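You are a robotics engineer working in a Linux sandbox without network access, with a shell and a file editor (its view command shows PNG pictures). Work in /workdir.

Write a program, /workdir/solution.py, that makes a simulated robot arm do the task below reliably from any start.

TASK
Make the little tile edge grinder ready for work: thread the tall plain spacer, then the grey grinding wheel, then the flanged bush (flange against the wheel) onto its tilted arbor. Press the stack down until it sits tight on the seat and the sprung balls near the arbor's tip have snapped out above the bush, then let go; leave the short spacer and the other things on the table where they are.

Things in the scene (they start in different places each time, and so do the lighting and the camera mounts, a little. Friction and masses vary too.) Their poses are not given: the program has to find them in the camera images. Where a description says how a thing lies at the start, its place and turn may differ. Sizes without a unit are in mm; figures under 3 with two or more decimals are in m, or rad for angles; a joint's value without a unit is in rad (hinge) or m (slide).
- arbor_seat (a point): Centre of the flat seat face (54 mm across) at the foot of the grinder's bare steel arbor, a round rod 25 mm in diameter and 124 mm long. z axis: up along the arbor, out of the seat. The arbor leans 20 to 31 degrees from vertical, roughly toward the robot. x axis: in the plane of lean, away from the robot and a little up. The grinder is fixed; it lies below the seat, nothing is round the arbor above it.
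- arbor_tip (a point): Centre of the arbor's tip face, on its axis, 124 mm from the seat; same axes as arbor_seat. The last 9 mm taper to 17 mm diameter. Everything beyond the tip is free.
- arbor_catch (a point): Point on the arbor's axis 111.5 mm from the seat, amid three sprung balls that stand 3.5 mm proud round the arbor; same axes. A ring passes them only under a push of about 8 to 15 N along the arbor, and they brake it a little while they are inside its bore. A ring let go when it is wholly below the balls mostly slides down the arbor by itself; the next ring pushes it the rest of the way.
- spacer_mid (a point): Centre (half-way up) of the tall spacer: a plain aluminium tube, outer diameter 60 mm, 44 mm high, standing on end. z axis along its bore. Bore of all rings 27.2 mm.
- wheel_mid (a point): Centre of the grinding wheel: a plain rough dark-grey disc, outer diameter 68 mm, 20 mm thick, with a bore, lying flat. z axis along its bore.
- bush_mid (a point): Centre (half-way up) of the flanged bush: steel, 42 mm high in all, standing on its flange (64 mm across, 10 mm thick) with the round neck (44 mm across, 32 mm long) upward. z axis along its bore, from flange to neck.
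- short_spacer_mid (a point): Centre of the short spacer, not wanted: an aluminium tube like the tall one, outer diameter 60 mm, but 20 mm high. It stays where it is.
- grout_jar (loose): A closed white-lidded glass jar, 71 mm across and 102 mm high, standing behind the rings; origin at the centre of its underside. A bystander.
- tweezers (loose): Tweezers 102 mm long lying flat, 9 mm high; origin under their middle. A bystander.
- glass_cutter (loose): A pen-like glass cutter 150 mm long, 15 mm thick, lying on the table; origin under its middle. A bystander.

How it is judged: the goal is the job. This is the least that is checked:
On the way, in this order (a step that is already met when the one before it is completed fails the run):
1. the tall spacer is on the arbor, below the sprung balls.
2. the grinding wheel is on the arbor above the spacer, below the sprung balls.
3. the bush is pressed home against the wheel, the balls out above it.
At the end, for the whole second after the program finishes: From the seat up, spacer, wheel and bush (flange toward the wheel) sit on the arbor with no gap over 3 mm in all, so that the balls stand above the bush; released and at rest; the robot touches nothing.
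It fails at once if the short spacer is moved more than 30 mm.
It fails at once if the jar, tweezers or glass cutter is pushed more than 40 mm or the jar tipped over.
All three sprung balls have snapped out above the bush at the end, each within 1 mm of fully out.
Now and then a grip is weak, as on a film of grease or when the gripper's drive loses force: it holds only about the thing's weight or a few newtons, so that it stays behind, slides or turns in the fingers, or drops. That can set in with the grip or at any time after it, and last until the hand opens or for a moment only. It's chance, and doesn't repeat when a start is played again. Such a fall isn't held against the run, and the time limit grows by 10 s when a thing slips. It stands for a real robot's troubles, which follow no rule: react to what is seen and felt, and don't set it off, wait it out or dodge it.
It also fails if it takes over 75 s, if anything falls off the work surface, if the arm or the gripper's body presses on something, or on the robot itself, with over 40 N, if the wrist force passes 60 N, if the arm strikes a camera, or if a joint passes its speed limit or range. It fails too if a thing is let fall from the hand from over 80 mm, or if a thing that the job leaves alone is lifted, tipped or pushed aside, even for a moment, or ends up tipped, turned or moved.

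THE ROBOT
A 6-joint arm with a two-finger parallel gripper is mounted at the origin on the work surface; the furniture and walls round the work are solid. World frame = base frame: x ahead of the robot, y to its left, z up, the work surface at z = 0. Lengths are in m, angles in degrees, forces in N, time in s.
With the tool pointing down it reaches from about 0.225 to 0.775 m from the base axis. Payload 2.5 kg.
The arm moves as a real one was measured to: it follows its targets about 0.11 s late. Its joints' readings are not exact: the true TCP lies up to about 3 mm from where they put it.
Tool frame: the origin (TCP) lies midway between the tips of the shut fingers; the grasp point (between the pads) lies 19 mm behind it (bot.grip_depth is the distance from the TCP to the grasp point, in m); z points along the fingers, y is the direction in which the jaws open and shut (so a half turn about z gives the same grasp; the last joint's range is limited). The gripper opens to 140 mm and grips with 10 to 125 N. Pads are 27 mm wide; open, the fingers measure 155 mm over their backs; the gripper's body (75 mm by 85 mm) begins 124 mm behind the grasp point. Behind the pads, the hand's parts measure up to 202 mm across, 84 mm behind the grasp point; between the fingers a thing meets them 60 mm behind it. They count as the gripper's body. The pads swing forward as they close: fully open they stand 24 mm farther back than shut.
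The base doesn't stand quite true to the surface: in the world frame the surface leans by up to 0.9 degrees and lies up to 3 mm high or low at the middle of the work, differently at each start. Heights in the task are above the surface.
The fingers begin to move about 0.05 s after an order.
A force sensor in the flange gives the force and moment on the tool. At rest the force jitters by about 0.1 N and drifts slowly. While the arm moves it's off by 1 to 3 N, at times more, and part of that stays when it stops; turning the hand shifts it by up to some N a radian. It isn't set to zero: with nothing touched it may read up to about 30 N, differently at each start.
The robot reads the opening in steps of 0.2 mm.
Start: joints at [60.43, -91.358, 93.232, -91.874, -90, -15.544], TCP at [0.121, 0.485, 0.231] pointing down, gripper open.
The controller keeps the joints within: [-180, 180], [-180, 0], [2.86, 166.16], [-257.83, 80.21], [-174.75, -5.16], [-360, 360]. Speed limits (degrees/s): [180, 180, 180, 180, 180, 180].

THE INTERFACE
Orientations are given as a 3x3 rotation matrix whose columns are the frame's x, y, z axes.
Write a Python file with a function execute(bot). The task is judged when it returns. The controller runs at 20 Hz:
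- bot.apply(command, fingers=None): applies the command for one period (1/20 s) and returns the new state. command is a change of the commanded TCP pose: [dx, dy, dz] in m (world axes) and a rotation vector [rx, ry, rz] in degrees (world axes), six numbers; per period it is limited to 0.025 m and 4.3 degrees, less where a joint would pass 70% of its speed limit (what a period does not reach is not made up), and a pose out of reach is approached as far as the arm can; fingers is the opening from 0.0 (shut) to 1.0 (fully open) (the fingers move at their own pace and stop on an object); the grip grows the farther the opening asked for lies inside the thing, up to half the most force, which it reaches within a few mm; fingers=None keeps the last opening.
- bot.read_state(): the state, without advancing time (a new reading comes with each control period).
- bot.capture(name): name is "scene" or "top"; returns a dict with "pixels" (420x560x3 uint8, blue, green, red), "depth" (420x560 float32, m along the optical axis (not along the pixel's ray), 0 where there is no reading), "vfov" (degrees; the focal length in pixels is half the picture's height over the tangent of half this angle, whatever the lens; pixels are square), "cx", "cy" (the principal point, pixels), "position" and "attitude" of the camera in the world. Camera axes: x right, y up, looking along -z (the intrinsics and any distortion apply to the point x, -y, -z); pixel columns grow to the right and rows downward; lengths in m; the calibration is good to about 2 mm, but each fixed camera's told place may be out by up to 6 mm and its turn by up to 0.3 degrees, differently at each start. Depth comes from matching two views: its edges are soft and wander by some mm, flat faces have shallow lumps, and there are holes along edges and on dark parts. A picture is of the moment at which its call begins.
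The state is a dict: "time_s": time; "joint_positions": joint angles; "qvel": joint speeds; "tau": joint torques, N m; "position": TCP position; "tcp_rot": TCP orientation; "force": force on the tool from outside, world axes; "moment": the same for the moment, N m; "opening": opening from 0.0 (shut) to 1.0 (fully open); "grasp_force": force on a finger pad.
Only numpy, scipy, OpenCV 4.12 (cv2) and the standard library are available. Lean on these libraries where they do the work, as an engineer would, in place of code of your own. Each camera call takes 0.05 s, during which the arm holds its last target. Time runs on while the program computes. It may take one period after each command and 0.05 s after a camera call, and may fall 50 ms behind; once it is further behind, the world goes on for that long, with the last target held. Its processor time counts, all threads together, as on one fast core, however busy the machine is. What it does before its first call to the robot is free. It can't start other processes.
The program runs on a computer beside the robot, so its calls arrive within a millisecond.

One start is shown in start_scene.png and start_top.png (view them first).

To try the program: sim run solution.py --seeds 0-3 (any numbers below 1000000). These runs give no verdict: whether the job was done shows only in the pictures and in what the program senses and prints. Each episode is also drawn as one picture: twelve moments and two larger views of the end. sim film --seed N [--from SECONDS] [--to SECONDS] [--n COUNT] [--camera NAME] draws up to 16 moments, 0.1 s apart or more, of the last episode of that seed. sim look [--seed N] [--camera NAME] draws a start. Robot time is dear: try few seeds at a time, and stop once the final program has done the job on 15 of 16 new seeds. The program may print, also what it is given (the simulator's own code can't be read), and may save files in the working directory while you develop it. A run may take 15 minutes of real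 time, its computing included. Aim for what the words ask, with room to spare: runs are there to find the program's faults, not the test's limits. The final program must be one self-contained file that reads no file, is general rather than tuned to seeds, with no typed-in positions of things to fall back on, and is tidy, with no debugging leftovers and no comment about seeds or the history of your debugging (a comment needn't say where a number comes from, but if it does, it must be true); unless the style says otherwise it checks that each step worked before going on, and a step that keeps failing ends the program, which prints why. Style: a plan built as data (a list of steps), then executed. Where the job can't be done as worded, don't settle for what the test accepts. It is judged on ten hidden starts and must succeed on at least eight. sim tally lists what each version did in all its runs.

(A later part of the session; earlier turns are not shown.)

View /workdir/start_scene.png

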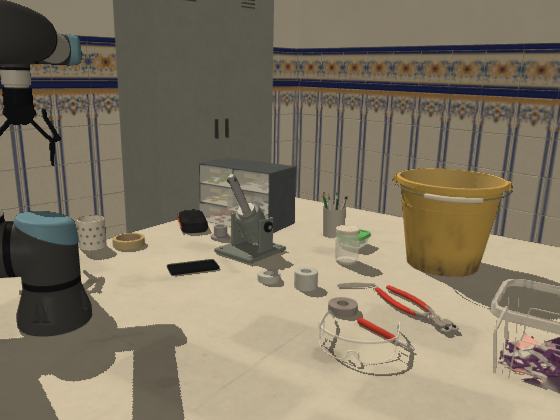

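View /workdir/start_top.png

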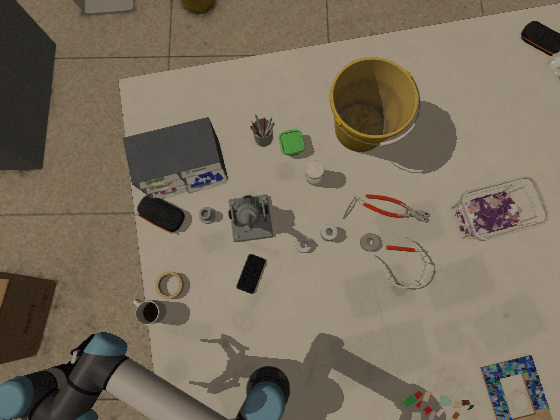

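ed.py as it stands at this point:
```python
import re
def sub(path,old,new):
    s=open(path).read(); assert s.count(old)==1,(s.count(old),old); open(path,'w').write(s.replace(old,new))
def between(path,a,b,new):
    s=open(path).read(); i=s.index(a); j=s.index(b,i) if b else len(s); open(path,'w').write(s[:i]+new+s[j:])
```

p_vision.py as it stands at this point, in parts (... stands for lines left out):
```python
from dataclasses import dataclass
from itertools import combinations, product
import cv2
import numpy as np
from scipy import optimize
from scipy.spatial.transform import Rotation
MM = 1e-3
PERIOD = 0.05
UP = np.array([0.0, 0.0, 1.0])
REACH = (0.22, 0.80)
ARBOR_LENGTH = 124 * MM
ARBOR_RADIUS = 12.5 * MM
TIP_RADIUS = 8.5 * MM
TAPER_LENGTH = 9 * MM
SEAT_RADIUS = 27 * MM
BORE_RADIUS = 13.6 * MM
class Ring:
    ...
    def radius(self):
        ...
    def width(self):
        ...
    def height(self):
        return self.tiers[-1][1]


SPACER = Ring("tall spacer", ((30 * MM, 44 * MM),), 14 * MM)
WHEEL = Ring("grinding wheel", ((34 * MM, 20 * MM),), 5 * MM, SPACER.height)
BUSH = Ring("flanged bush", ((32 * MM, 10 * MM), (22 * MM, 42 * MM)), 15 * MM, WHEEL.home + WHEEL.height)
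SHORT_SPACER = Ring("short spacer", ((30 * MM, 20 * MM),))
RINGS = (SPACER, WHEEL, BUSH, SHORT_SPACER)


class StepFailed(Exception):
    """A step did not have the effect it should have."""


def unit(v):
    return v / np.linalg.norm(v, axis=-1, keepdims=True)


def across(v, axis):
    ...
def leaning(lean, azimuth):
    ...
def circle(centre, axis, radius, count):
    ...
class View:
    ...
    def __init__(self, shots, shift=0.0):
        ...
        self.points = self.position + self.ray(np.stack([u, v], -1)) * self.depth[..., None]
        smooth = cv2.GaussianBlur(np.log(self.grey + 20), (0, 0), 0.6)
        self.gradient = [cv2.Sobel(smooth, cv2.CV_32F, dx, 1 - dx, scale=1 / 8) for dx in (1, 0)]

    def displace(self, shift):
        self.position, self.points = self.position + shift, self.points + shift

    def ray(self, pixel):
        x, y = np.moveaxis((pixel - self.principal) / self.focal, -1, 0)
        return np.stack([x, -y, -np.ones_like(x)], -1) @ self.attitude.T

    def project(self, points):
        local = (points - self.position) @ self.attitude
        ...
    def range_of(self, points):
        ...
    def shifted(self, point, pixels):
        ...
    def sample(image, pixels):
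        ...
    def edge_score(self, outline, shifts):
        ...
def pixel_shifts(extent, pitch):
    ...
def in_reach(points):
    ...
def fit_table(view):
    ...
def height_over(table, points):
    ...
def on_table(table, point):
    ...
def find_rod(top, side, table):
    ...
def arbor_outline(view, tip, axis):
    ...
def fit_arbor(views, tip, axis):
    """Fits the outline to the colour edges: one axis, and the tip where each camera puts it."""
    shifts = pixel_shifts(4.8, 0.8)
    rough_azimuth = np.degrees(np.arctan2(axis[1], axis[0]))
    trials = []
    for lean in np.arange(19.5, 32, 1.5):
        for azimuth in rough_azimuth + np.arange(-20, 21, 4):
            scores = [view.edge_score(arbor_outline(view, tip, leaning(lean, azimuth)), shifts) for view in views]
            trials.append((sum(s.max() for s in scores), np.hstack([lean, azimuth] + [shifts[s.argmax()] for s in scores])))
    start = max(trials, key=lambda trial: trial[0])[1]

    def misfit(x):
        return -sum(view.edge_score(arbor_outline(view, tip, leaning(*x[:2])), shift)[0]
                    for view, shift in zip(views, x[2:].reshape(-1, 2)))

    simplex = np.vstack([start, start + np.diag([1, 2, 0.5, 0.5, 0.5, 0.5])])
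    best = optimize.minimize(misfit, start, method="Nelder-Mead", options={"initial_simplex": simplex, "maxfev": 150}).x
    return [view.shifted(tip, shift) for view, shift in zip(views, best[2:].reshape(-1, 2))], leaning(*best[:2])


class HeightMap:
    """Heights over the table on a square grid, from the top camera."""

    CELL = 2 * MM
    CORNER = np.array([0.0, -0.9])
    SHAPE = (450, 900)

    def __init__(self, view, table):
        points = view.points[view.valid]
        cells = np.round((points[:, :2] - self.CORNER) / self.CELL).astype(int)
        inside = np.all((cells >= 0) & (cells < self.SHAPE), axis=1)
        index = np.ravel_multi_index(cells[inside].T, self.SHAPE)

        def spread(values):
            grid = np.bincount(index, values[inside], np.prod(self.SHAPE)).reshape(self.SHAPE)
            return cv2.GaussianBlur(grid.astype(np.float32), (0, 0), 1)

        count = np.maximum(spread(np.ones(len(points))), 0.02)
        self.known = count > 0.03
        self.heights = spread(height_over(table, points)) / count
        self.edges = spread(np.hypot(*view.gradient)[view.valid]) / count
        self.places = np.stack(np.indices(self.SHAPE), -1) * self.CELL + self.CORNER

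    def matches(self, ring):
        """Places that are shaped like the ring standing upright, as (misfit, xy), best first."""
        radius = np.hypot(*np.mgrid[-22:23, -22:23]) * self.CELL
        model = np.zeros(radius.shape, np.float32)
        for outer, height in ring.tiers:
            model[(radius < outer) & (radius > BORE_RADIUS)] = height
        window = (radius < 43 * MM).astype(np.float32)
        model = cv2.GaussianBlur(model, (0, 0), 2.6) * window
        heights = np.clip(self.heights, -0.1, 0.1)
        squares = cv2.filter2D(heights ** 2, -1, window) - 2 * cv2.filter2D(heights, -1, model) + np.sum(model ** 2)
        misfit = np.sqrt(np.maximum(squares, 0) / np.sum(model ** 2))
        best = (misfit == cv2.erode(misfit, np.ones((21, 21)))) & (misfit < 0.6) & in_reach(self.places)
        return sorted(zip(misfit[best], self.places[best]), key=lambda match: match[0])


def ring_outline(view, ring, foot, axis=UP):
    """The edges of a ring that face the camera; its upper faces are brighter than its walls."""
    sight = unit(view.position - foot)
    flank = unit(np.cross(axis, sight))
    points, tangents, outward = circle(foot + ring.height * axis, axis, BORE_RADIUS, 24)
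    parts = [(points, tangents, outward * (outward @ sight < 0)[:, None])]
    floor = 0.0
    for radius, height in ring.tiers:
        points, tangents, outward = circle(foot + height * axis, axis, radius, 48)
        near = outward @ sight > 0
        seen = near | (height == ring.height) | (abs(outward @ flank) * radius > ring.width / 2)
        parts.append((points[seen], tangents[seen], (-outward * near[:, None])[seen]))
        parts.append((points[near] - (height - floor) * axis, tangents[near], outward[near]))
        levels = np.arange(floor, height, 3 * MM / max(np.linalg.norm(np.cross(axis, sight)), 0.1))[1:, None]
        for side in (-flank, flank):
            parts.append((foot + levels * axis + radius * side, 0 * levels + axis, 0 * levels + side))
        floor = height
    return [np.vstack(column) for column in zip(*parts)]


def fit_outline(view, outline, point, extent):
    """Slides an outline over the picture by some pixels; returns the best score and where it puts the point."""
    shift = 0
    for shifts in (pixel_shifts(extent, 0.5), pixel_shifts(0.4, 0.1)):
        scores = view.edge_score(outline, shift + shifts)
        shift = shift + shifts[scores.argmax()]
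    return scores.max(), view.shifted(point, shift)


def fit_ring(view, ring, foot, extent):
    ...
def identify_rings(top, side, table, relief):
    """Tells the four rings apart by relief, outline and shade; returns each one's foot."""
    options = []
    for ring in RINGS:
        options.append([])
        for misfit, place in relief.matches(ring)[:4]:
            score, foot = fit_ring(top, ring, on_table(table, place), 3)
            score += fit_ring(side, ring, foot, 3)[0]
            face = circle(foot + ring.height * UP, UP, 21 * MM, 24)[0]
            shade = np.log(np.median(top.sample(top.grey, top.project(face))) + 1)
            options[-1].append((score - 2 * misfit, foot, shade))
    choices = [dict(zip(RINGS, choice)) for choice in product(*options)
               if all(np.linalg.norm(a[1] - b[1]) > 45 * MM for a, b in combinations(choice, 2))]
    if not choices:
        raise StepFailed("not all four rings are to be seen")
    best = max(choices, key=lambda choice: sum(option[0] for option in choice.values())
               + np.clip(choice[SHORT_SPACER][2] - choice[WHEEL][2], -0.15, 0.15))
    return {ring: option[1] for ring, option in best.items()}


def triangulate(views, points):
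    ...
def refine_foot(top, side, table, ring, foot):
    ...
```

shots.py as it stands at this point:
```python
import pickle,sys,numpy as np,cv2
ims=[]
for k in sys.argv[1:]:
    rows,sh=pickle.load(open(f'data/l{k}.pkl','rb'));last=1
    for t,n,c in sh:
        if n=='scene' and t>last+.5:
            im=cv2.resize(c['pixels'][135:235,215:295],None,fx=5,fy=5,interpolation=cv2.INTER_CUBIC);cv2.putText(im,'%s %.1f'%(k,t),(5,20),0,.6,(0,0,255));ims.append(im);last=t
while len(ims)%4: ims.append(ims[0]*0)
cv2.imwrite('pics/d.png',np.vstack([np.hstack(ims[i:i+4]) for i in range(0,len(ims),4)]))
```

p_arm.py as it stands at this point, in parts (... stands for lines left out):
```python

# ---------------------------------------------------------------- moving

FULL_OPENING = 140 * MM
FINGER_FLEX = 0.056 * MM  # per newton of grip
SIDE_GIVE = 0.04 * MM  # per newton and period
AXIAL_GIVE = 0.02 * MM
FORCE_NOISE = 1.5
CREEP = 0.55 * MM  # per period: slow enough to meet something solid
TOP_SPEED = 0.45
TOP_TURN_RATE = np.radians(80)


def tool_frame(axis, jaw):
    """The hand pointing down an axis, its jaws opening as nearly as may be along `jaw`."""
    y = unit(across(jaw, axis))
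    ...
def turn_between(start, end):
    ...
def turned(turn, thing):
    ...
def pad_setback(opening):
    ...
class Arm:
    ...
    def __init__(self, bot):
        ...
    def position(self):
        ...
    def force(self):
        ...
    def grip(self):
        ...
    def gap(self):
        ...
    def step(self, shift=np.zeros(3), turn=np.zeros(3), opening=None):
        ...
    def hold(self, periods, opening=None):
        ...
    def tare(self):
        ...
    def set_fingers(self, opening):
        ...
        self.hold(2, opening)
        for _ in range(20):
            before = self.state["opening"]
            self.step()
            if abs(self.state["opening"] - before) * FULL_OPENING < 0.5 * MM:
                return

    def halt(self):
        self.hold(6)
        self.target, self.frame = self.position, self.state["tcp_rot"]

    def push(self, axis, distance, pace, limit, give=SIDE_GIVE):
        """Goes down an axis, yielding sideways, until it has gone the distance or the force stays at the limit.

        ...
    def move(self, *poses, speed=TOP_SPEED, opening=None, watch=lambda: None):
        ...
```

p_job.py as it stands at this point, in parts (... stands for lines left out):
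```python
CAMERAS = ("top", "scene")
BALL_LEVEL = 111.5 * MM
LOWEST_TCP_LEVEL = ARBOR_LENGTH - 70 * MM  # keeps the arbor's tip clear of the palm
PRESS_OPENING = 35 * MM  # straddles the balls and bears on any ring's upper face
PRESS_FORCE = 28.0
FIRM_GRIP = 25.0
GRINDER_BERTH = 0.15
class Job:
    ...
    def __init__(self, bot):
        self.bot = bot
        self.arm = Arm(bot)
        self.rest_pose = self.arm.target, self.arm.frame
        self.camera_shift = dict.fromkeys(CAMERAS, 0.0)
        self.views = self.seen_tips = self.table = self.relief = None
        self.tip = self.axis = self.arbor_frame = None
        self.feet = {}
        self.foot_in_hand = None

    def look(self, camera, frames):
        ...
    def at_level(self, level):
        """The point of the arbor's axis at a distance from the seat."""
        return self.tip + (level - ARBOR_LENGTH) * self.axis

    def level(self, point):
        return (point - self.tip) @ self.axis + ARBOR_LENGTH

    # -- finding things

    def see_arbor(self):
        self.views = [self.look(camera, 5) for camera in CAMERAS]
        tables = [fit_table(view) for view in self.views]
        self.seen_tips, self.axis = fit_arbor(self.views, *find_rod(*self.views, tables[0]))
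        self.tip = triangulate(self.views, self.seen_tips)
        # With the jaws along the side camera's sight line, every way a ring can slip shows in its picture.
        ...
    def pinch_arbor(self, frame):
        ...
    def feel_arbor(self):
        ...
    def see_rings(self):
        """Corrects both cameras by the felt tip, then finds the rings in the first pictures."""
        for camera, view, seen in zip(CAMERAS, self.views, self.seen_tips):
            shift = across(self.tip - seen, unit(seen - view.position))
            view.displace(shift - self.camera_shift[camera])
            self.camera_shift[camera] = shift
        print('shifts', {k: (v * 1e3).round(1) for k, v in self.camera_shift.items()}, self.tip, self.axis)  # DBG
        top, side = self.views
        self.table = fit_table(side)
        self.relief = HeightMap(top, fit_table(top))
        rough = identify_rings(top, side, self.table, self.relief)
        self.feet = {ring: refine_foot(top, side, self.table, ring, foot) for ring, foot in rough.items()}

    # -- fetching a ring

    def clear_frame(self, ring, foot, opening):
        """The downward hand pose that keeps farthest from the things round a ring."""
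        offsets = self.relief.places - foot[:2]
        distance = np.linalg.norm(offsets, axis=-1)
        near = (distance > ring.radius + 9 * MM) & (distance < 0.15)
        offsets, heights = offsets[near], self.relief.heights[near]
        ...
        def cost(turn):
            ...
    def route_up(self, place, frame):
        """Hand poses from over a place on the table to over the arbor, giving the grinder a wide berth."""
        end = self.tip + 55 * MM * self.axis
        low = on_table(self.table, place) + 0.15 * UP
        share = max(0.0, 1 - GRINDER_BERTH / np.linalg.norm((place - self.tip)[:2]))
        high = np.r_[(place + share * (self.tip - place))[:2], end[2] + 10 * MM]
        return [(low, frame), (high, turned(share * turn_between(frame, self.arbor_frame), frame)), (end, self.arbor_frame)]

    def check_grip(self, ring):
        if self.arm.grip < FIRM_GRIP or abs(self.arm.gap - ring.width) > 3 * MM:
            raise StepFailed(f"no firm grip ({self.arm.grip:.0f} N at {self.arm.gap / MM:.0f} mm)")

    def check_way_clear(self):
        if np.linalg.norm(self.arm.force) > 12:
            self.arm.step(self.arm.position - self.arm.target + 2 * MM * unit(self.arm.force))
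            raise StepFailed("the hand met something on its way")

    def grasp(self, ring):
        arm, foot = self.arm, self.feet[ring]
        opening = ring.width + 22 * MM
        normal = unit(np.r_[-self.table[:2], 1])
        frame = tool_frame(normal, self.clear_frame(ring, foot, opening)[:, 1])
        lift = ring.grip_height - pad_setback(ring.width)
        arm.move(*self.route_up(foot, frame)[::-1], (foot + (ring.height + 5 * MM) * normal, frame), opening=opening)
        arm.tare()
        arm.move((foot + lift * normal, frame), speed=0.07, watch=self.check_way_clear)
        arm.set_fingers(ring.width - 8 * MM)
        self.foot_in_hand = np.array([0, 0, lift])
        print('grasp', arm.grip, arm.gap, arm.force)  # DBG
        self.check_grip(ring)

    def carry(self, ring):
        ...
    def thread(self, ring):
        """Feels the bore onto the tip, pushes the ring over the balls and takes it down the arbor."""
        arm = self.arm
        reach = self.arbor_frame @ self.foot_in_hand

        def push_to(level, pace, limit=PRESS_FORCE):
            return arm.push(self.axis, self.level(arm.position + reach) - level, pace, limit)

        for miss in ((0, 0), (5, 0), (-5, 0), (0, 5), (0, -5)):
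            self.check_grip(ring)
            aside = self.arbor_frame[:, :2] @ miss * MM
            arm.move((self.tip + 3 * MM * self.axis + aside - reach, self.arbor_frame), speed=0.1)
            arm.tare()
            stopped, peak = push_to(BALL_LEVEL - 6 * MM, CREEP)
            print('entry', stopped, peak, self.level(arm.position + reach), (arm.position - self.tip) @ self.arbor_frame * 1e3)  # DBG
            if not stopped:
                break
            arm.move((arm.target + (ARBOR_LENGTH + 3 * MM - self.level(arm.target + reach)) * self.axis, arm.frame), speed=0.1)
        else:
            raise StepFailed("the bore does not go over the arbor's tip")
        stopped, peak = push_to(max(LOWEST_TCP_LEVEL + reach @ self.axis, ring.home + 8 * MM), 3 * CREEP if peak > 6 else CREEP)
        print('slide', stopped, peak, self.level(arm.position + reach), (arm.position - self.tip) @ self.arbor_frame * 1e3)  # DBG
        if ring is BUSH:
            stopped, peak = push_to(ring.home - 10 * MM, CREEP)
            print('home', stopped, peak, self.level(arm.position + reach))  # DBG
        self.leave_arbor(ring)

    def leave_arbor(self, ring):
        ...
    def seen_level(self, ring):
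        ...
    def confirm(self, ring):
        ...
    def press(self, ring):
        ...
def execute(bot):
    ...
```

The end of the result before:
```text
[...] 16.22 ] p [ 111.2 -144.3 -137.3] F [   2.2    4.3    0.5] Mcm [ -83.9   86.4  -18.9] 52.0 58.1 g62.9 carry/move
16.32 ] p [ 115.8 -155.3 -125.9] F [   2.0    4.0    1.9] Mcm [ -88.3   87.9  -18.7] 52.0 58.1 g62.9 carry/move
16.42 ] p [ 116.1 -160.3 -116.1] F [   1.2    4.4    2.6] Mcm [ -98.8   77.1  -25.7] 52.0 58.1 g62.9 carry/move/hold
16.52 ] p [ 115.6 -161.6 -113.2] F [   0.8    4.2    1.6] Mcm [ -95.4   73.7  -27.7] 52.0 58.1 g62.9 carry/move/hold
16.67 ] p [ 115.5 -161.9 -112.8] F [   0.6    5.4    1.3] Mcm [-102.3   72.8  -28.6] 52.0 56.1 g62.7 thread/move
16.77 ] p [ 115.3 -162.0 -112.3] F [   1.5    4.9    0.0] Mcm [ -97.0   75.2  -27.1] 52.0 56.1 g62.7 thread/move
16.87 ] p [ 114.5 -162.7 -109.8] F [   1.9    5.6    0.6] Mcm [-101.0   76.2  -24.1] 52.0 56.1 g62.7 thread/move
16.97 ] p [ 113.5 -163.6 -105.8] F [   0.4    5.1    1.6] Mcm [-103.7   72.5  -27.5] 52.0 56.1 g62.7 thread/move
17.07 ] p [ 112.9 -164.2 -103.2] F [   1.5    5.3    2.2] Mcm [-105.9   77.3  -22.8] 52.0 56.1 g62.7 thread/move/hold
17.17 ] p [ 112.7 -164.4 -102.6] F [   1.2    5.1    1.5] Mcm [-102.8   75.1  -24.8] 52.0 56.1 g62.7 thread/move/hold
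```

```bash
cd /workdir; python3 - <<'E'
from ed import *
p='p_vision.py'
sub(p,'''def ring_outline(view, ring, foot, axis=UP):
    """The edges of a ring that face the camera; its upper faces are brighter than its walls."""''','''def ring_outline(view, ring, foot, axis=UP, backdrop=1):
    """The edges of a ring that face the camera.

    Its walls are darker than its upper faces, and than the backdrop (1) unless that is unknown (0).
    """''')
sub(p,'tangents[near], outward[near]))','tangents[near], outward[near] * (1 if floor else backdrop)))')
sub(p,'0 * levels + side))','0 * levels + side * backdrop))')
sub(p,'''    def ray(self''','''    def keep_new_edges(self, before):
        """Drops the edges that an earlier view had too, and those of the black fingers."""
        changed = (abs(self.pixels - before.pixels).max(-1) > 8).astype(np.uint8)
        fingers = (self.grey < 30).astype(np.uint8)
        keep = cv2.dilate(changed, np.ones((3, 3))) > cv2.dilate(fingers, np.ones((5, 5)))
        self.gradient = [g * keep for g in self.gradient]

    def ray(self''')
open(p,'a').write('''

def fit_held_ring(view, ring, foot, frame):
    """A ring between fingers seen along their jaws: the fit's score, its foot and its tilt in degrees."""
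    side, jaw, down = frame.T
    middle = foot - ring.height / 2 * down
    fits = []
    for tilt in range(-32, 33, 4):
        axis = turned(np.radians(tilt) * jaw, -down)
        start = middle - ring.height / 2 * axis
        outline = ring_outline(view, ring, start, axis, backdrop=0)
        beside_fingers = abs((outline[0] - middle) @ side) > 16 * MM
        fits.append((*fit_outline(view, [part[beside_fingers] for part in outline], start, 6), tilt))
    score, seen, tilt = max(fits, key=lambda fit: fit[0] - abs(fit[2]) / 1000)
    sight = seen - view.position
    return score, seen - sight * ((seen - foot) @ jaw) / (sight @ jaw), tilt


def fit_threaded_ring(view, ring, seat, axis):
    """A ring on the arbor: the fit's score and the level of its foot over the seat."""
    levels = np.arange(ring.home - 2 * MM, ARBOR_LENGTH - 4 * MM, MM)
    shifts = view.project(seat + levels[:, None] * axis) - view.project(seat)
    outline = ring_outline(view, ring, seat, axis, backdrop=0)
    scores = view.edge_score(outline, shifts[:, None] + pixel_shifts(0.5, 0.5)).reshape(len(levels), -1).max(1)
    return scores.max(), levels[scores.argmax()]
''')
E
cat > b.py <<'E'
exec(open('p_vision.py').read()+open('p_arm.py').read())
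import pickle
for k,sh,tip,a in((21473,[1.3,-.4,3.3],[0.58672606,0.0123371,0.26044463],[-0.36445249,0.0122027,0.93114203]),(44698,[1.5,-2.1,-2.9],[0.64959371,0.03269435,0.2497529],[-0.49099423,0.02457281,0.87081619])):
    rows,S=pickle.load(open(f'data/l{k}.pkl','rb'));sh=np.array(sh)*MM;tip=np.array(tip);a=np.array(a)
    v0=View([c for t,n,c in S if n=='scene' and t<1],sh);prev=v0
    for i,(t,n,c) in enumerate([s for s in S if s[0]>1]):
        v=View([c],sh);r=RINGS[i//2];st=min(rows,key=lambda x:abs(x['time_s']-t));F=st['tcp_rot']
        raw=fit_threaded_ring(v,r,tip-.124*a,a)
        v.keep_new_edges(prev)
        if i%2==0:
            s,f,tl=fit_held_ring(v,r,tip+.014*a,F);print('held',r.name,s,((f-tip-.014*a)@F*1e3).round(1),tl)
        else: prev=v
        fl=unit(np.cross(a,v.position-tip));L=np.arange(0,125,5)*MM
        P=tip-.124*a+L[:,None,None]*a+np.array([-.022,.022])[:,None]*fl;px=np.round(v.project(P)).astype(int)
        occ=(abs(v.depth[px[...,1],px[...,0]]-v.range_of(P))<.045).sum(1)
        print('  on' if i%2 else '  off',r.name,np.round(raw,3),np.round(fit_threaded_ring(v,r,tip-.124*a,a),3),''.join(map(str,occ)))
E
python3 b.py
```

```text
held tall spacer 0.5270206 [1.3 0.  0.4] 0
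  off tall spacer [0.356 0.1  ] [0.145 0.119] 2000000000000000000000000
  on tall spacer [0.575 0.   ] [0.572 0.   ] 2222222220000000000000000
held grinding wheel 0.0 [ 10.5  -0.  -23.8] 0
  off grinding wheel [0.329 0.055] [0.    0.042] 2222222211000000000000000
  on grinding wheel [0.326 0.055] [0.    0.042] 2222222221000000000000000
held flanged bush 0.27036208 [ -0.2  -0.  -12.7] 0
  off flanged bush [0.242 0.07 ] [0.084 0.062] 2222222222000000000000000
  on flanged bush [0.269 0.062] [0.17  0.062] 2222222222222210000000000
held short spacer 0.0 [ 10.5  -0.  -23.8] 0
  off short spacer [0.563 0.042] [ 0.    -0.002] 2222222222221210000000000
  on short spacer [0.563 0.042] [ 0.    -0.002] 2222222222222210000000000
Traceback (most recent call last):
  File "/workdir/b.py", line 7, in <module>
    v=View([c],sh);r=RINGS[i//2];st=min(rows,key=lambda x:abs(x['time_s']-t));F=st['tcp_rot']
                     ~~~~~^^^^^^
IndexError: tuple index out of range
```

```bash
cd /workdir; sed -i 's/\[s for s in S if s\[0\]>1\]/[s for s,o in zip(S[1:],S) if s[0]>o[0]+1]/' b.py; python3 b.py
```

```text
held tall spacer 0.5270206 [1.3 0.  0.4] 0
  off tall spacer [0.356 0.1  ] [0.145 0.119] 2000000000000000000000000
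  on tall spacer [0.575 0.   ] [0.572 0.   ] 2222222220000000000000000
held grinding wheel 0.50701416 [3.5 0.  1.4] 4
  off grinding wheel [0.324 0.055] [0.11  0.055] 2222222222000000000000000
  on grinding wheel [0.572 0.042] [0.565 0.042] 2222222222222210000000000
held flanged bush 0.4968965 [ 1.4 -0.  -0.2] 0
  off flanged bush [0.285 0.102] [0.151 0.087] 2211112122222200000000000
  on flanged bush [0.588 0.064] [0.554 0.064] 2222112222222222201000000
held tall spacer 0.5484603 [ 3.3 -0.   1.1] 4
  off tall spacer [0.285 0.119] [0.242 0.1  ] 1000000000000000000000000
  on tall spacer [0.536 0.   ] [ 0.528 -0.002] 1112222222000000000000000
```

```bash
cd /workdir; python3 - <<'E'
from ed import *
p='p_vision.py'
sub(p,'''        return self.tiers[-1][1]
''','''        return self.tiers[-1][1]

    def contains(self, offsets, axis):
        """Which points, given from its foot, lie in the ring's material."""
        level, radius = offsets @ axis, np.linalg.norm(across(offsets, axis), axis=-1)
        within = np.any([(radius < outer) & (level < height) for outer, height in self.tiers], axis=0)
        return within & (level > 0) & (radius > BORE_RADIUS)

    def foot_height(self, axis):
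        """Height of its foot when it rests on the table with its axis so."""
        rims = ((self.radius, 0.0), *self.tiers)
        return max(radius * np.hypot(*axis[:2]) - level * axis[2] for radius, level in rims)

    @property
    def lying_lean(self):
        """Angle of its axis from the vertical when it lies on its side."""
        return 90 + np.degrees(np.arctan2(self.radius - self.width / 2, self.height - self.tiers[0][1]))
''')
between(p,'    points, tangents, outward = circle(foot + ring.height * axis, axis, BORE','def fit_outline','''    points, tangents, outward = circle(foot, axis, BORE_RADIUS, 24)
    parts = [(points, tangents, -outward * backdrop),
             (points + ring.height * axis, tangents, outward * (outward @ sight < 0)[:, None])]
    floor = 0.0
    for radius, height in ring.tiers:
        points, tangents, outward = circle(foot, axis, radius, 48)
        parts.append((points + height * axis, tangents, -outward * (outward @ sight > 0)[:, None]))
        parts.append((points + floor * axis, tangents, outward * (1 if floor else backdrop)))
        levels = np.arange(floor, height, 3 * MM / max(np.linalg.norm(np.cross(axis, sight)), 0.1))[1:, None]
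        for side in (-flank, flank):
            parts.append((foot + levels * axis + radius * side, 0 * levels + axis, 0 * levels + side * backdrop))
        floor = height
    outline = [np.vstack(column) for column in zip(*parts)]
    sight_lines = outline[0][:, None] - foot + np.arange(1, 70, 3)[:, None] * MM * sight
    visible = ~ring.contains(sight_lines, axis).any(1)
    return [column[visible] for column in outline]


''')
sub(p,'''the fit's score, its foot and its tilt in degrees."""
    side, jaw, down = frame.T
    middle = foot - ring.height / 2 * down''','''the fit's score, its shift, and its tilt in degrees."""
    side, jaw, down = frame.T
    middle = foot - ring.height / 2 * down''')
sub(p,'''        start = middle - ring.height / 2 * axis
        outline = ring_outline(view, ring, start, axis, backdrop=0)''','''        outline = ring_outline(view, ring, middle - ring.height / 2 * axis, axis, backdrop=0)''')
sub(p,'for part in outline], start, 6), tilt))','for part in outline], middle, 6), tilt))')
sub(p,'seen - sight * ((seen - foot) @ jaw) / (sight @ jaw), tilt','seen - middle - sight * ((seen - middle) @ jaw) / (sight @ jaw), tilt')
sub(p,"(cells < self.SHAPE), axis=1)","(cells < self.SHAPE), axis=1) & (points[:, 2] < self.CEILING)")
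sub(p,"    SHAPE = (450, 900)\n","    SHAPE = (450, 900)\n    CEILING = 0.3  # leaves out the raised arm\n")
between(p,'    def matches','def ring_outline','''    def template(self, ring, axis):
        """The soft relief of a ring resting with its axis so, centred on its middle."""
        offsets = np.moveaxis(np.mgrid[-22:23, -22:23, 0.25:35], 0, -1) * self.CELL
        foot = np.r_[-ring.height / 2 * axis[:2], ring.foot_height(axis)]
        relief = ((offsets[..., 2] + 0.75 * self.CELL) * ring.contains(offsets - foot, axis)).max(-1)
        return cv2.GaussianBlur(relief.astype(np.float32), (0, 0), 2.6)

    def matches(self, model, region=np.s_[:, :]):
        """Places that are shaped like a template, as (misfit, xy), best first."""
        window = (np.hypot(*np.mgrid[-22:23, -22:23]) < 21.5).astype(np.float32)
        model, heights, places = model * window, np.clip(self.heights[region], -0.1, 0.1), self.places[region]
        squares = cv2.filter2D(heights ** 2, -1, window) - 2 * cv2.filter2D(heights, -1, model) + np.sum(model ** 2)
        misfit = np.sqrt(np.maximum(squares, 0) / np.sum(model ** 2))
        best = (misfit == cv2.erode(misfit, np.ones((21, 21)))) & (misfit < 0.7) & in_reach(places)
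        return sorted(zip(misfit[best], places[best]), key=lambda match: match[0])

    def around(self, point, radius):
        return np.linalg.norm(self.places - point[:2], axis=-1) < radius

    def erase(self, point, radius):
        area = self.around(point, radius)
        self.heights[area] = self.edges[area] = 0


''')
sub(p,"relief.matches(ring)[:4]","relief.matches(relief.template(ring, UP))[:4]")
sub(p,'''

def fit_held_ring''','''

def find_fallen(views, table, news, ring):
    """The foot and axis of a ring in a height map of what is new on the table, or None."""
    bulk = cv2.GaussianBlur(news.heights, (0, 0), 8) * in_reach(news.places)
    if bulk.max() < 6 * MM:
        return None
    region = tuple(slice(max(i - 40, 0), i + 41) for i in np.unravel_index(bulk.argmax(), bulk.shape))
    poses = [(axis, news.template(ring, axis)) for axis in ((UP, -UP) if ring is BUSH else (UP,))]
    lying = news.template(ring, leaning(ring.lying_lean, 0))
    for azimuth in range(3, 360 if ring is BUSH else 180, 6):
        turn = cv2.getRotationMatrix2D((22, 22), azimuth, 1)
        poses.append((leaning(ring.lying_lean, azimuth), cv2.warpAffine(lying, turn, lying.shape)))
    fits = []
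    for axis, model in poses:
        for misfit, place in news.matches(model, region)[:1]:
            foot = on_table(table, place - ring.height / 2 * axis[:2]) + ring.foot_height(axis) * UP
            score, feet = -misfit / 2, []
            for view in views:
                points, tangents, _ = ring_outline(view, ring, foot, axis)
                edge_score, foot = fit_outline(view, (points, tangents, 0 * points), foot, 3)
                score += edge_score
                feet.append(foot)
            fits.append((score, triangulate(views, feet), axis, misfit))
    for f in sorted(fits, key=lambda f: -f[0])[:3]: print('  fallen', np.round(np.hstack(f), 3))  # DBG
    return max(fits, key=lambda fit: fit[0])[1:3] if fits else None


def fit_held_ring''')
p='p_arm.py'
sub(p,'''    def halt(self):
        self.hold(6)''','''    def close_on(self, width):
        """Brings the fingers gently onto a thing, then grips it with full force."""
        for opening in np.arange(self.gap - 5 * MM, width - 3 * MM, -4 * MM):
            self.step(opening=opening)
        self.set_fingers(width - SQUEEZE)

    def lower(self, distance):
        """Goes straight down until something is touched, at most the distance."""
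        self.tare()
        for _ in range(int(distance / MM)):
            self.step(-MM * UP)
            if self.force[2] > 4:
                self.step((self.position - self.target + MM * UP) * UP)
                return

    def halt(self):
        self.hold(7)''')
sub(p,'''FORCE_NOISE = 1.5
''','''FORCE_NOISE = 1.5
SQUEEZE = 10 * MM
''')
p='p_job.py'
sub(p,'''        self.feet = {}
        self.foot_in_hand = None
''','''        self.feet = {}  # of the rings known to stand on the table
        self.last_place = None  # where the ring in work was picked up
        self.grasp_pose = self.foot_in_hand = self.arbor_before = None
        self.doubted = set()
        self.felt_on = False
''')
sub(p,"self.views = self.seen_tips = self.table = self.relief = None","self.views = self.seen_tips = self.table = self.top_table = self.relief = None")
sub(p,'''        self.table = fit_table(side)
        self.relief = HeightMap(top, fit_table(top))''','''        self.table, self.top_table, self.arbor_before = fit_table(side), fit_table(top), side
        self.relief = HeightMap(top, self.top_table)''')
sub(p,'''    # -- fetching a ring
''','''    def locate(self, ring):
        """Looks for a ring afresh if it has got away from the hand."""
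        if ring in self.feet:
            return
        over_arbor = self.over_arbor()
        aside = np.r_[self.rest_pose[0][:2], over_arbor[0][2]], self.rest_pose[1]
        for viewpoint in (over_arbor, aside):
            self.arm.move(viewpoint)
            views = [self.look("top", 4), self.look("scene", 1)]
            news = HeightMap(views[0], self.top_table)
            news.heights = np.where(self.relief.known & (self.relief.heights < 25 * MM) & (news.heights < 90 * MM),
                                    news.heights - self.relief.heights, 0)
            found = find_fallen(views, self.table, news, ring)
            if found and (viewpoint is aside or news.known[news.around(found[0], 50 * MM)].mean() > 0.95):
                break
        self.arm.move(over_arbor)
        if not found:
            raise StepFailed("it is nowhere to be seen within reach")
        foot, axis = found
        if axis[2] < 0.9:
            raise StepFailed("it has fallen over")
        self.feet[ring] = refine_foot(*views, self.table, ring, foot)

    # -- fetching a ring
''')
sub(p,'''    # -- finding things
''','''    def over_arbor(self):
        return self.tip + 60 * MM * self.axis, self.arbor_frame

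    # -- finding things
''')
sub(p,"end = self.tip + 55 * MM * self.axis","end = self.over_arbor()[0]")
sub(p,"abs(self.arm.gap - ring.width) > 3 * MM","abs(self.arm.gap - ring.width) > 4 * MM")
between(p,'    def grasp(self',None,'''    def grasp(self, ring):
        arm, foot = self.arm, self.feet.pop(ring)
        opening = ring.width + 22 * MM
        normal = unit(np.r_[-self.table[:2], 1])
        frame = tool_frame(normal, self.clear_frame(ring, foot, opening)[:, 1])
        self.foot_in_hand = np.array([0, 0, ring.grip_height - pad_setback(ring.width)])
        self.grasp_pose, self.last_place = (foot - frame @ self.foot_in_hand, frame), foot
        self.relief.erase(foot, ring.radius + 10 * MM)
        if np.linalg.norm(arm.position - foot) > 70 * MM:
            arm.move(*self.route_up(foot, frame)[::-1], (foot + (ring.height + 5 * MM) * normal, frame), opening=opening)
        arm.tare()
        arm.move(self.grasp_pose, speed=0.07, watch=self.check_way_clear)
        arm.close_on(ring.width)
        print('grasp', round(arm.grip), round(arm.gap, 4), arm.force.round(1))  # DBG
        self.check_grip(ring)

    def carry(self, ring):
        """Brings the ring over the arbor's tip and looks at how it sits in the fingers."""
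        arm, frame = self.arm, self.arbor_frame
        foot = self.tip + 22 * MM * self.axis
        arm.move(*self.route_up(*self.grasp_pose), (foot - frame @ self.foot_in_hand, frame),
                 watch=lambda: self.check_grip(ring))
        view = self.look("scene", 1)
        view.keep_new_edges(self.arbor_before)
        score, shift, tilt = fit_held_ring(view, ring, foot, frame)
        print('inspect', round(score, 2), tilt, (shift @ frame * 1e3).round(1))  # DBG
        if score < SEEN_SCORE:
            return
        if abs(tilt) > 4 and ring not in self.doubted:
            self.doubted.add(ring)
            raise StepFailed(f"it has turned by {abs(tilt)} degrees in the fingers")
        slip = shift @ frame
        self.foot_in_hand = self.foot_in_hand + slip * (abs(slip) > 3.5 * MM)

    def recover(self, ring):
        """After a failed step: sets down what is still held, or else clears the hand away."""
        arm = self.arm
        if self.grasp_pose and arm.gap > ring.width - SQUEEZE / 2 and arm.gap < ring.width + 15 * MM:
            self.put_back(ring)
            if ring in self.feet:
                return
        self.grasp_pose = None
        arm.halt()
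        if self.tip is None:
            return
        if np.linalg.norm(across(arm.target - self.tip, self.axis)) < 30 * MM or self.table is None:
            self.leave_arbor()
        else:
            arm.move(*[pose for pose in self.route_up(arm.target, arm.frame) if pose[0][2] > arm.target[2] - 20 * MM])

    def put_back(self, ring):
        """Returns a badly held ring to where it stood, to be gripped anew."""
        arm, (place, frame) = self.arm, self.grasp_pose
        low, high, over_arbor = self.route_up(place, frame)
        distance = np.linalg.norm((arm.target - place)[:2])
        route = [over_arbor] if np.linalg.norm(arm.target - self.tip) < 50 * MM else []
        route += [high] if distance > np.linalg.norm((high[0] - place)[:2]) + 5 * MM else []
        route += [low] if arm.target[2] > low[0][2] else []
        clearance = np.clip(arm.position[2] - place[2], 0, ring.height - ring.grip_height)
        arm.move(*route, (place + clearance * UP, frame))
        if arm.gap > ring.width - SQUEEZE / 2:
            arm.lower(clearance)
        if arm.gap > ring.width - SQUEEZE / 2:
            self.feet[ring] = self.last_place
            arm.set_fingers(ring.width + 22 * MM)

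    # -- putting it on

    def push_down(self, level, pace):
        """Pushes down the arbor until the TCP is at a level."""
        return self.arm.push(self.axis, self.level(self.arm.position) - level, pace, PRESS_FORCE)

    def push_over_balls(self, level):
        """Creeps until the balls are felt to give way, then goes on faster until the TCP is at a level.

        Returns whether the hand was stopped short, and whether the balls gave way.
        """
        peak = 0.0
        while self.level(self.arm.target) > level + 0.1 * MM:
            stopped, force = self.push_down(max(level, self.level(self.arm.target) - 4 * CREEP), CREEP)
            peak = max(peak, force)
            if stopped:
                return True, False
            if peak > 7 and force < 0.6 * peak:
                print('  balls', round(peak, 1), round(self.level(self.arm.position), 4), ((self.arm.position - self.tip) @ self.arbor_frame * 1e3).round(1))  # DBG
                return self.push_down(level, 3 * CREEP)[0], True
        return False, False

    def thread(self, ring):
        """Feels the bore onto the tip, takes the ring over the balls and down the arbor, and lets go."""
        arm, frame = self.arm, self.arbor_frame
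        overhang = self.foot_in_hand[2]
        for miss in ((0, 0), (5, 0), (-5, 0)):
            start = self.tip + 3 * MM * self.axis + frame[:, :2] @ miss * MM - frame @ self.foot_in_hand
            arm.move((start, frame), speed=0.08)
            arm.tare()
            self.check_grip(ring)
            stopped, passed = self.push_over_balls(max(LOWEST_TCP_LEVEL, ring.home + overhang + 8 * MM))
            if not stopped or self.level(arm.position) - overhang < BALL_LEVEL - 10 * MM:
                break
            print('  blocked', self.level(arm.position) - overhang)  # DBG
            arm.move((arm.target + (self.level(start) - self.level(arm.target)) * self.axis, frame), speed=0.08)
        else:
            raise StepFailed("the bore does not go over the arbor's tip")
        self.felt_on = passed and not stopped and arm.grip > FIRM_GRIP
        if ring is BUSH and not stopped:
            self.push_down(ring.home + overhang - 4 * MM, CREEP)
        print('thread', stopped, passed, round(self.level(arm.position) - overhang, 4), round(arm.grip), ((arm.position - self.tip) @ frame * 1e3).round(1))  # DBG
        self.grasp_pose = None
        self.leave_arbor()

    def leave_arbor(self):
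        self.arm.set_fingers(2 * WHEEL.radius + 20 * MM)
        self.arm.move(self.over_arbor(), speed=0.3)

    def seen_level(self, ring):
        """The level of a ring's foot on the arbor, or None if it is not seen there."""
        view = self.look("scene", 1)
        view.keep_new_edges(self.arbor_before)
        score, level = fit_threaded_ring(view, ring, self.at_level(0), self.axis)
        print('seen', ring.name, score.round(2), level.round(4))  # DBG
        return level if score > SEEN_SCORE else None

    def confirm(self, ring):
        """Checks that a ring is on the arbor, and pushes it on with the fingertips if the balls still hold it."""
        level = self.seen_level(ring)
        if level is None and not self.felt_on:
            raise StepFailed("it is not on the arbor")
        if level is not None and level > max(BALL_LEVEL - 8 * MM - ring.height, ring.home + 6 * MM):
            self.straddle(level + ring.height)
            self.push_over_balls(max(BALL_LEVEL - 25 * MM, ring.home + ring.height + 6 * MM))
            self.arm.move(self.over_arbor(), speed=0.3)
        self.arbor_before = self.look("scene", 1)

    def straddle(self, level):
        """Brings the fingertips to either side of the arbor, a little above a level."""
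        self.arm.set_fingers(PRESS_OPENING)
        self.arm.move((self.at_level(level + 8 * MM), self.arbor_frame), speed=0.2)
        self.arm.tare()

    def press_stack(self):
        """Presses on the bush with the fingertips, which also gauges the height of the stack."""
        height = BUSH.home + BUSH.height
        self.straddle(height + 2 * MM)
        stopped, _ = self.push_down(height - 6 * MM, CREEP)
        excess = self.level(self.arm.position) + pad_setback(PRESS_OPENING) - height
        print('excess', round(excess * 1e3, 2))  # DBG
        if not stopped or abs(excess) > 1.5 * MM:
            raise StepFailed(f"the stack's height is out by {excess / MM:.1f} mm")
        self.arm.move(self.over_arbor(), speed=0.3, opening=50 * MM)


# ---------------------------------------------------------------- the plan

MAX_FAILURES = 4


@dataclass(frozen=True)
class Step:
    name: str
    action: object
    ring: Ring = None
    resume_at: str = None  # the step to go on from after a failure, if not this one


def ring_steps(ring):
    locate = f"locate the {ring.name}"
    return [
        Step(locate, Job.locate, ring),
        Step(f"grasp the {ring.name}", Job.grasp, ring, locate),
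        Step(f"carry the {ring.name}", Job.carry, ring, locate),
        Step(f"thread the {ring.name}", Job.thread, ring, locate),
        Step(f"confirm the {ring.name}", Job.confirm, ring, locate),
    ]


PLAN = [
    Step("see the arbor", Job.see_arbor),
    Step("feel the arbor", Job.feel_arbor),
    Step("see the rings", Job.see_rings),
    *ring_steps(SPACER),
    *ring_steps(WHEEL),
    *ring_steps(BUSH),
    Step("press the stack", Job.press_stack),
]


def execute(bot):
    job = Job(bot)
    names = [step.name for step in PLAN]
    failures = dict.fromkeys(names, 0)
    index = 0
    while index < len(PLAN):
        step = PLAN[index]
        bot.tag = step.name + ':'  # DBG
        try:
            step.action(job, *([step.ring] if step.ring else []))
            index += 1
        except StepFailed as failure:
            print(f"{job.arm.state['time_s']:.1f} s, {step.name}: {failure}")
            failures[step.name] += 1
            try:
                job.recover(step.ring)
            except StepFailed as obstacle:
                print(f"Giving up, cannot recover: {obstacle}")
                return
            if failures[step.name] == MAX_FAILURES:
                print(f"Giving up, '{step.name}' keeps failing: {failure}")
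                return
            index = names.index(step.resume_at or step.name)
    print("The grinder is ready.")
E
cat > mk.sh <<'E'
cat p_vision.py p_arm.py p_job.py p_log.py > exp.py
E
sh mk.sh; sim run exp.py --seeds 0-4
```

```text
seed 0: stopped at 14.67 s: the program stopped with an error, or used up its computing time (14.67 s, 0.57 s of it while the program computed)
  peaks (forces smoothed over 0.04 s; joint_speed as a share of its limit): {'wrist_N': 25.02, 'joint_speed': 0.43}
  printed:
    Traceback (most recent call last):
      File "/workdir/exp.py", line 749, in execute
        try: _execute(b)
             ~~~~~~~~^^^
      File "/workdir/exp.py", line 731, in execute
        print('--', a.__name__, round(bot.read_state()['time_s'], 1)); a(ring)
                                                                       ~^^^^^^
      File "/workdir/exp.py", line 654, in carry
        arm.move(*self.route_up(arm.target, arm.frame), (hover, self.arbor_frame), watch=lambda: self.check_grip(ring))
        ~~~~~~~~^^^^^^^^^^^^^^^^^^^^^^^^^^^^^^^^^^^^^^^^^^^^^^^^^^^^^^^^^^^^^^^^^^^^^^^^^^^^^^^^^^^^^^^^^^^^^^^^^^^^^^^
      File "/workdir/exp.py", line 490, in move
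        watch()
        ~~~~~^^
      File "/workdir/exp.py", line 654, in <lambda>
        arm.move(*self.route_up(arm.target, arm.frame), (hover, self.arbor_frame), watch=lambda: self.check_grip(ring))
                                                                                                 ~~~~~~~~~~~~~~~^^^^^^
      File "/workdir/exp.py", line 629, in check_grip
        raise StepFailed(f"no firm grip ({self.arm.grip:.0f} N at {self.arm.gap / MM:.0f} mm)")
    program.StepFailed: no firm grip (17 N at 59 mm)
    pinch -5.901354900860457 0.025299459274140186
    pinch -0.9891765034167449 0.025096792970775626
    touch -0.00021254645268736772
    shifts {'top': array([-4.6,  1.6, -0.8]), 'scene': array([-4.8,  3.4, -3.1])} [0.58970309 0.03667837 0.25441233] [-0.44281993  0.11502861  0.88920128]
    tall spacer 0.53168535 [ 0.46689397 -0.16837698  0.00331003] [ 0.00572553  0.01291333 -3.42639788]
    grinding wheel 0.63167 [ 0.5991336  -0.24905239  0.00171385] [-1.02639116  1.04214871 -1.20636062]
    flanged bush 0.55849004 [0.59663187 0.18485192 0.0077688 ] [-0.13128984  0.91943057 -2.71296708]
    short spacer 0.45576432 [ 0.48377813 -0.07649906  0.00446225] [ 0.47473841 -0.13549387 -3.23996552]
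    -- grasp 11.7
    grasp 63.08128379518166 0.06146655189253017 [-0.12540311 -0.14391566  7.72754606]
    -- carry 14.5
    log 45053 t 14.68
seed 1: ran (46.78 s, 0.62 s of it while the program computed)
  peaks (forces smoothed over 0.04 s; joint_speed as a share of its limit): {'wrist_N': 30.02, 'joint_speed': 0.43}
  printed:
    pinch 2.633971132183395 0.02527769454004988
    pinch -3.892866548471925 0.025280798039024693
    touch 0.0021899788510167384
    shifts {'top': array([ 2.9, -6.8, -0.6]), 'scene': array([-1. ,  0.9,  0.7])} [0.55844464 0.11893623 0.25720806] [-0.36466656 -0.09994063  0.92575924]
    tall spacer 0.5907998 [ 6.40161773e-01 -1.27291448e-01 -1.04469575e-05] [ 0.88484298 -0.84248559  0.3498814 ]
    grinding wheel 0.63123983 [ 0.4737975  -0.11303432  0.00165831] [-0.03334007 -0.00381026  0.82804459]
    flanged bush 0.5224072 [0.49560785 0.30688234 0.00287333] [ 0.47152293 -0.45538417  0.32020487]
    short spacer 0.5684149 [ 0.45967191 -0.26774321  0.00130515] [ 0.85883726 -0.70278551  1.01259722]
    -- grasp 11.3
    grasp 65.28460336499847 0.05992993778843991 [0.60479754 0.48405055 4.20545365]
    -- carry 14.2
    inspect 0.39 32 [ 17.2   0.  -17. ] [0.31 0.27 0.28 0.27 0.25 0.23 0.23 0.24 0.25 0.25 0.26 0.31 0.34 0.34
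     0.35 0.35 0.39]
    -- thread 15.9
    entry False 18.241562471509873 0.10633151198989758 [ 2.75511465 -0.31676533  6.71882613]
    slide False 6.536629061835158 0.04626795854787888 [2.48401708e+00 6.74062325e-04 6.67823796e+01]
    -- confirm 21.9
    seen tall spacer 0.29 0.001
    seen grinding wheel 0.19 0.117
    seen flanged bush 0.2 0.067
    -- grasp 22.1
    grasp 61.89325782672313 0.0685380224382965 [-2.73645258  1.63693327 12.95947101]
    -- carry 24.7
    inspect 0.5 0 [-1.6  0.   1.8] [0.29 0.3  0.26 0.27 0.27 0.37 0.43 0.48 0.5  0.48 0.43 0.4  0.37 0.37
     0.36 0.32 0.3 ]
    -- thread 26.4
    entry False 18.66114642467486 0.10671286388914285 [ 0.25830997 -0.1532228  16.45939335]
    slide False 7.891878047827142 0.056051927993971476 [ 0.45563373 -0.32668614 67.12032924]
    -- confirm 32.0
    seen tall spacer 0.34 0.019
    seen grinding wheel 0.4 0.042
    seen flanged bush 0.17 0.118
    -- grasp 32.2
    grasp 63.89095884063863 0.043749893695075766 [0.25858144 0.887797   4.96295564]
    -- carry 34.9
    inspect 0.36 8 [-0.3  0.   1.9] [0.26 0.28 0.3  0.29 0.23 0.24 0.29 0.34 0.34 0.36 0.36 0.34 0.33 0.33
     0.32 0.31 0.29]
    -- thread 36.6
    entry False 18.50622231809487 0.10643125542319735 [ 2.91757256 -0.10287647  3.89926012]
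    slide False 6.513255599300969 0.0744192881378632 [ 3.30590746 -0.05526656 35.91122741]
    home True 32.36704789585736 0.066036264770334
    -- confirm 42.5
    seen tall spacer 0.33 0.027
    seen grinding wheel 0.35 0.05
    seen flanged bush 0.37 0.062
    press (True, np.float64(27.495751577378268)) 0.10584162188168378
    log 62516 t 45.48
seed 2: stopped at 36.17 s: the program stopped with an error, or used up its computing time (36.17 s, 0.57 s of it while the program computed)
  peaks (forces smoothed over 0.04 s; joint_speed as a share of its limit): {'wrist_N': 17.56, 'joint_speed': 0.57}
  printed:
    Traceback (most recent call last):
      File "/workdir/exp.py", line 749, in execute
        try: _execute(b)
             ~~~~~~~~^^^
      File "/workdir/exp.py", line 731, in execute
        print('--', a.__name__, round(bot.read_state()['time_s'], 1)); a(ring)
                                                                       ~^^^^^^
      File "/workdir/exp.py", line 654, in carry
        arm.move(*self.route_up(arm.target, arm.frame), (hover, self.arbor_frame), watch=lambda: self.check_grip(ring))
        ~~~~~~~~^^^^^^^^^^^^^^^^^^^^^^^^^^^^^^^^^^^^^^^^^^^^^^^^^^^^^^^^^^^^^^^^^^^^^^^^^^^^^^^^^^^^^^^^^^^^^^^^^^^^^^^
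      File "/workdir/exp.py", line 490, in move
        watch()
        ~~~~~^^
      File "/workdir/exp.py", line 654, in <lambda>
        arm.move(*self.route_up(arm.target, arm.frame), (hover, self.arbor_frame), watch=lambda: self.check_grip(ring))
                                                                                                 ~~~~~~~~~~~~~~~^^^^^^
      File "/workdir/exp.py", line 629, in check_grip
        raise StepFailed(f"no firm grip ({self.arm.grip:.0f} N at {self.arm.gap / MM:.0f} mm)")
    program.StepFailed: no firm grip (12 N at 43 mm)
    pinch 0.13502028552526887 0.02537790546534024
    pinch -3.889440867145521 0.025467802605882287
    touch 0.0037889030550725122
    shifts {'top': array([-5.5, -0.2, -1.5]), 'scene': array([ 2.5, -1.8,  2.5])} [ 0.65310184 -0.02185576  0.25400278] [-0.41880192  0.0796014   0.90458199]
    tall spacer 0.51929694 [ 0.45848051 -0.13071275  0.0034291 ] [-0.05428145  0.17558467 -2.72319219]
    grinding wheel 0.5785846 [ 0.38969448 -0.37457188 -0.00082473] [-1.09975825  1.18688549  1.12602307]
    flanged bush 0.43008918 [0.59611248 0.23812901 0.01005778] [ 0.01853113  1.1502027  -3.25466912]
    short spacer 0.60453963 [ 0.6420079  -0.20466138  0.00330864] [-0.61749763  0.7344363  -1.23518342]
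    -- grasp 11.3
    grasp 64.24193727783859 0.05970554848755896 [0.04082003 0.3883391  7.17301828]
    -- carry 14.3
    inspect 0.33 32 [ 18.8   0.  -19.3] [0.3  0.32 0.31 0.24 0.2  0.19 0.23 0.24 0.27 0.27 0.29 0.28 0.24 0.26
     0.3  0.31 0.33]
    -- thread 16.2
    entry False 16.44626357968235 0.10636859083997241 [0.83863168 0.33778989 6.68174728]
    slide False 5.58597780662007 0.046192910457653 [ 0.56611624  0.06898031 66.85742766]
    -- confirm 22.0
    seen tall spacer 0.24 0.087
    seen grinding wheel 0.25 0.112
    seen flanged bush 0.15 0.087
    -- grasp 22.2
    grasp 62.64070746372454 0.06642187961796857 [-1.60856691  0.67515361  9.09962149]
    -- carry 25.1
    inspect 0.36 -20 [-4.7  0.   8.9] [0.26 0.31 0.35 0.36 0.35 0.34 0.33 0.34 0.33 0.3  0.32 0.33 0.34 0.35
     0.35 0.34 0.28]
    -- thread 27.1
    entry False 16.783587875087864 0.1066400049955296 [ 0.68854043  0.17604553 16.53225224]
    slide False 6.94129157321828 0.0562547061501075 [ 0.54047027 -0.14561044 66.91755109]
    -- confirm 32.7
    seen tall spacer 0.32 0.088
    seen grinding wheel 0.37 0.049
    seen flanged bush 0.18 0.088
    -- grasp 32.8
    grasp 63.885275619104505 0.043915575434669854 [ 1.02714461 -0.78189559  4.85277659]
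    -- carry 36.0
    log 26812 t 36.17
seed 3: stopped at 14.72 s: the program stopped with an error, or used up its computing time (14.72 s, 0.57 s of it while the program computed)
  peaks (forces smoothed over 0.04 s; joint_speed as a share of its limit): {'wrist_N': 22.91, 'joint_speed': 0.43}
  printed:
    Traceback (most recent call last):
      File "/workdir/exp.py", line 749, in execute
        try: _execute(b)
             ~~~~~~~~^^^
      File "/workdir/exp.py", line 731, in execute
        print('--', a.__name__, round(bot.read_state()['time_s'], 1)); a(ring)
                                                                       ~^^^^^^
      File "/workdir/exp.py", line 654, in carry
        arm.move(*self.route_up(arm.target, arm.frame), (hover, self.arbor_frame), watch=lambda: self.check_grip(ring))
        ~~~~~~~~^^^^^^^^^^^^^^^^^^^^^^^^^^^^^^^^^^^^^^^^^^^^^^^^^^^^^^^^^^^^^^^^^^^^^^^^^^^^^^^^^^^^^^^^^^^^^^^^^^^^^^^
      File "/workdir/exp.py", line 490, in move
        watch()
        ~~~~~^^
      File "/workdir/exp.py", line 654, in <lambda>
        arm.move(*self.route_up(arm.target, arm.frame), (hover, self.arbor_frame), watch=lambda: self.check_grip(ring))
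                                                                                                 ~~~~~~~~~~~~~~~^^^^^^
      File "/workdir/exp.py", line 629, in check_grip
        raise StepFailed(f"no firm grip ({self.arm.grip:.0f} N at {self.arm.gap / MM:.0f} mm)")
    program.StepFailed: no firm grip (24 N at 59 mm)
    pinch 2.1247151536755164 0.025190260118204424
    pinch 3.4593441291404776 0.02541006262598932
    touch 0.0015123774135001322
    shifts {'top': array([1.2, 3.5, 0.6]), 'scene': array([ 3.4, -2.3,  3.7])} [0.64285349 0.03329588 0.25871886] [-0.39660494 -0.03021143  0.91749212]
    tall spacer 0.64805305 [ 0.63700233 -0.25808715  0.00316882] [ 0.21749478  0.07757672 -3.27522561]
    grinding wheel 0.67150825 [0.56191784 0.20227936 0.00259564] [ 0.92224994  0.66266688 -4.27872153]
    flanged bush 0.64892584 [ 4.51455237e-01 -6.10558148e-02 -1.73918395e-04] [-0.41324821  0.55516912 -3.09495085]
    short spacer 0.6194875 [ 0.40338888 -0.25909561 -0.00154996] [ 0.21435125 -0.3283271  -1.93515686]
    -- grasp 11.5
    grasp 63.61752149183303 0.06116458120354265 [ 0.39973967 -0.58434345  5.34297403]
    -- carry 14.4
    log 24022 t 14.72
seed 4: ran (47.48 s, 0.58 s of it while the program computed)
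  peaks (forces smoothed over 0.04 s; joint_speed as a share of its limit): {'wrist_N': 26.19, 'joint_speed': 0.61}
  printed:
    pinch 4.731425618992959 0.02517290267327643
    pinch 4.616538168268493 0.025232899204817395
    touch -0.0007943808270983871
    shifts {'top': array([6.3, 1.1, 1.5]), 'scene': array([ 3.3, -2.4,  2.9])} [ 0.64113833 -0.02623445  0.25580016] [-0.41710879  0.08598052  0.90478042]
    tall spacer 0.5907149 [ 0.55656452 -0.25844518  0.00768013] [ 1.11472351 -1.0798407  -2.87111642]
    grinding wheel 0.63959616 [ 0.51552362 -0.12454768  0.00765155] [-0.21647386  0.3204849  -3.04241404]
    flanged bush 0.5963316 [0.46075895 0.24757871 0.00698386] [-1.03915791  1.47049412 -3.01616693]
    short spacer 0.5607822 [ 0.42659123 -0.07858884  0.00838046] [-1.24594185  1.04754028 -4.77530364]
    -- grasp 12.0
    grasp 63.480672324076295 0.06148891765014827 [0.68055283 0.43795275 6.38797268]
    -- carry 14.9
    inspect 0.38 32 [ 19.   -0.  -17.8] [0.27 0.31 0.3  0.21 0.18 0.16 0.16 0.14 0.19 0.19 0.21 0.22 0.25 0.27
     0.31 0.34 0.38]
    -- thread 16.5
    entry False 17.876094397354002 0.10615847726034205 [ 2.46109025 -0.18625962  6.89186086]
    slide False 5.732043632754865 0.046142245762361755 [ 2.01218106 -0.27459758 66.90809236]
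    -- confirm 22.5
    seen tall spacer 0.3 -0.001
    seen grinding wheel 0.25 0.114
    seen flanged bush 0.15 0.088
    -- grasp 22.6
    grasp 63.619754263199866 0.06664270623873919 [-0.96484107  1.64886504  9.00010143]
    -- carry 25.2
    inspect 0.35 -4 [-1.6  0.   1.4] [0.24 0.29 0.32 0.31 0.32 0.29 0.31 0.35 0.35 0.31 0.31 0.32 0.34 0.35
     0.33 0.33 0.28]
    -- thread 26.8
    entry False 17.638446102994873 0.10705356505632632 [ 0.86507421  0.20182516 16.11869218]
    slide False 6.935348039870106 0.056275093453814415 [ 0.85350924 -0.4545774  66.89716378]
    -- confirm 32.4
    seen tall spacer 0.31 0.019
    seen grinding wheel 0.49 0.045
    seen flanged bush 0.18 0.089
    -- grasp 32.5
    grasp 62.293610544875264 0.044324442190513014 [0.41951313 0.78181883 5.29232972]
    -- carry 35.4
    inspect 0.35 0 [-0.1  0.  -0.3] [0.22 0.23 0.24 0.24 0.24 0.21 0.27 0.34 0.35 0.32 0.31 0.28 0.29 0.28
     0.28 0.27 0.28]
    -- thread 37.2
    entry False 17.476640610659764 0.10643836679333514 [ 0.79006405 -0.11786005  3.89214875]
    slide False 6.4912424030379805 0.074571473541645 [ 0.71851864 -0.05227303 35.759042  ]
    home True 28.152399701945228 0.06407001276764854
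    -- confirm 43.2
    seen tall spacer 0.24 0.093
    seen grinding wheel 0.31 0.051
    seen flanged bush 0.36 0.066
    press (True, np.float64(24.407274849956526)) 0.10592563860760724
    log 59433 t 46.18
seed 0 drawn, picture: /workdir/pics/film_16_0.png
seed 1 drawn, picture: /workdir/pics/film_16_1.png
seed 2 drawn, picture: /workdir/pics/film_16_2.png
seed 3 drawn, picture: /workdir/pics/film_16_3.png
seed 4 drawn, picture: /workdir/pics/film_16_4.png
5 run
  File "<stdin>", line 179
    between(p,'    def grasp(self',None,'''    def grasp(self, ring):
                                        ^
SyntaxError: unterminated triple-quoted string literal (detected at line 389)
```

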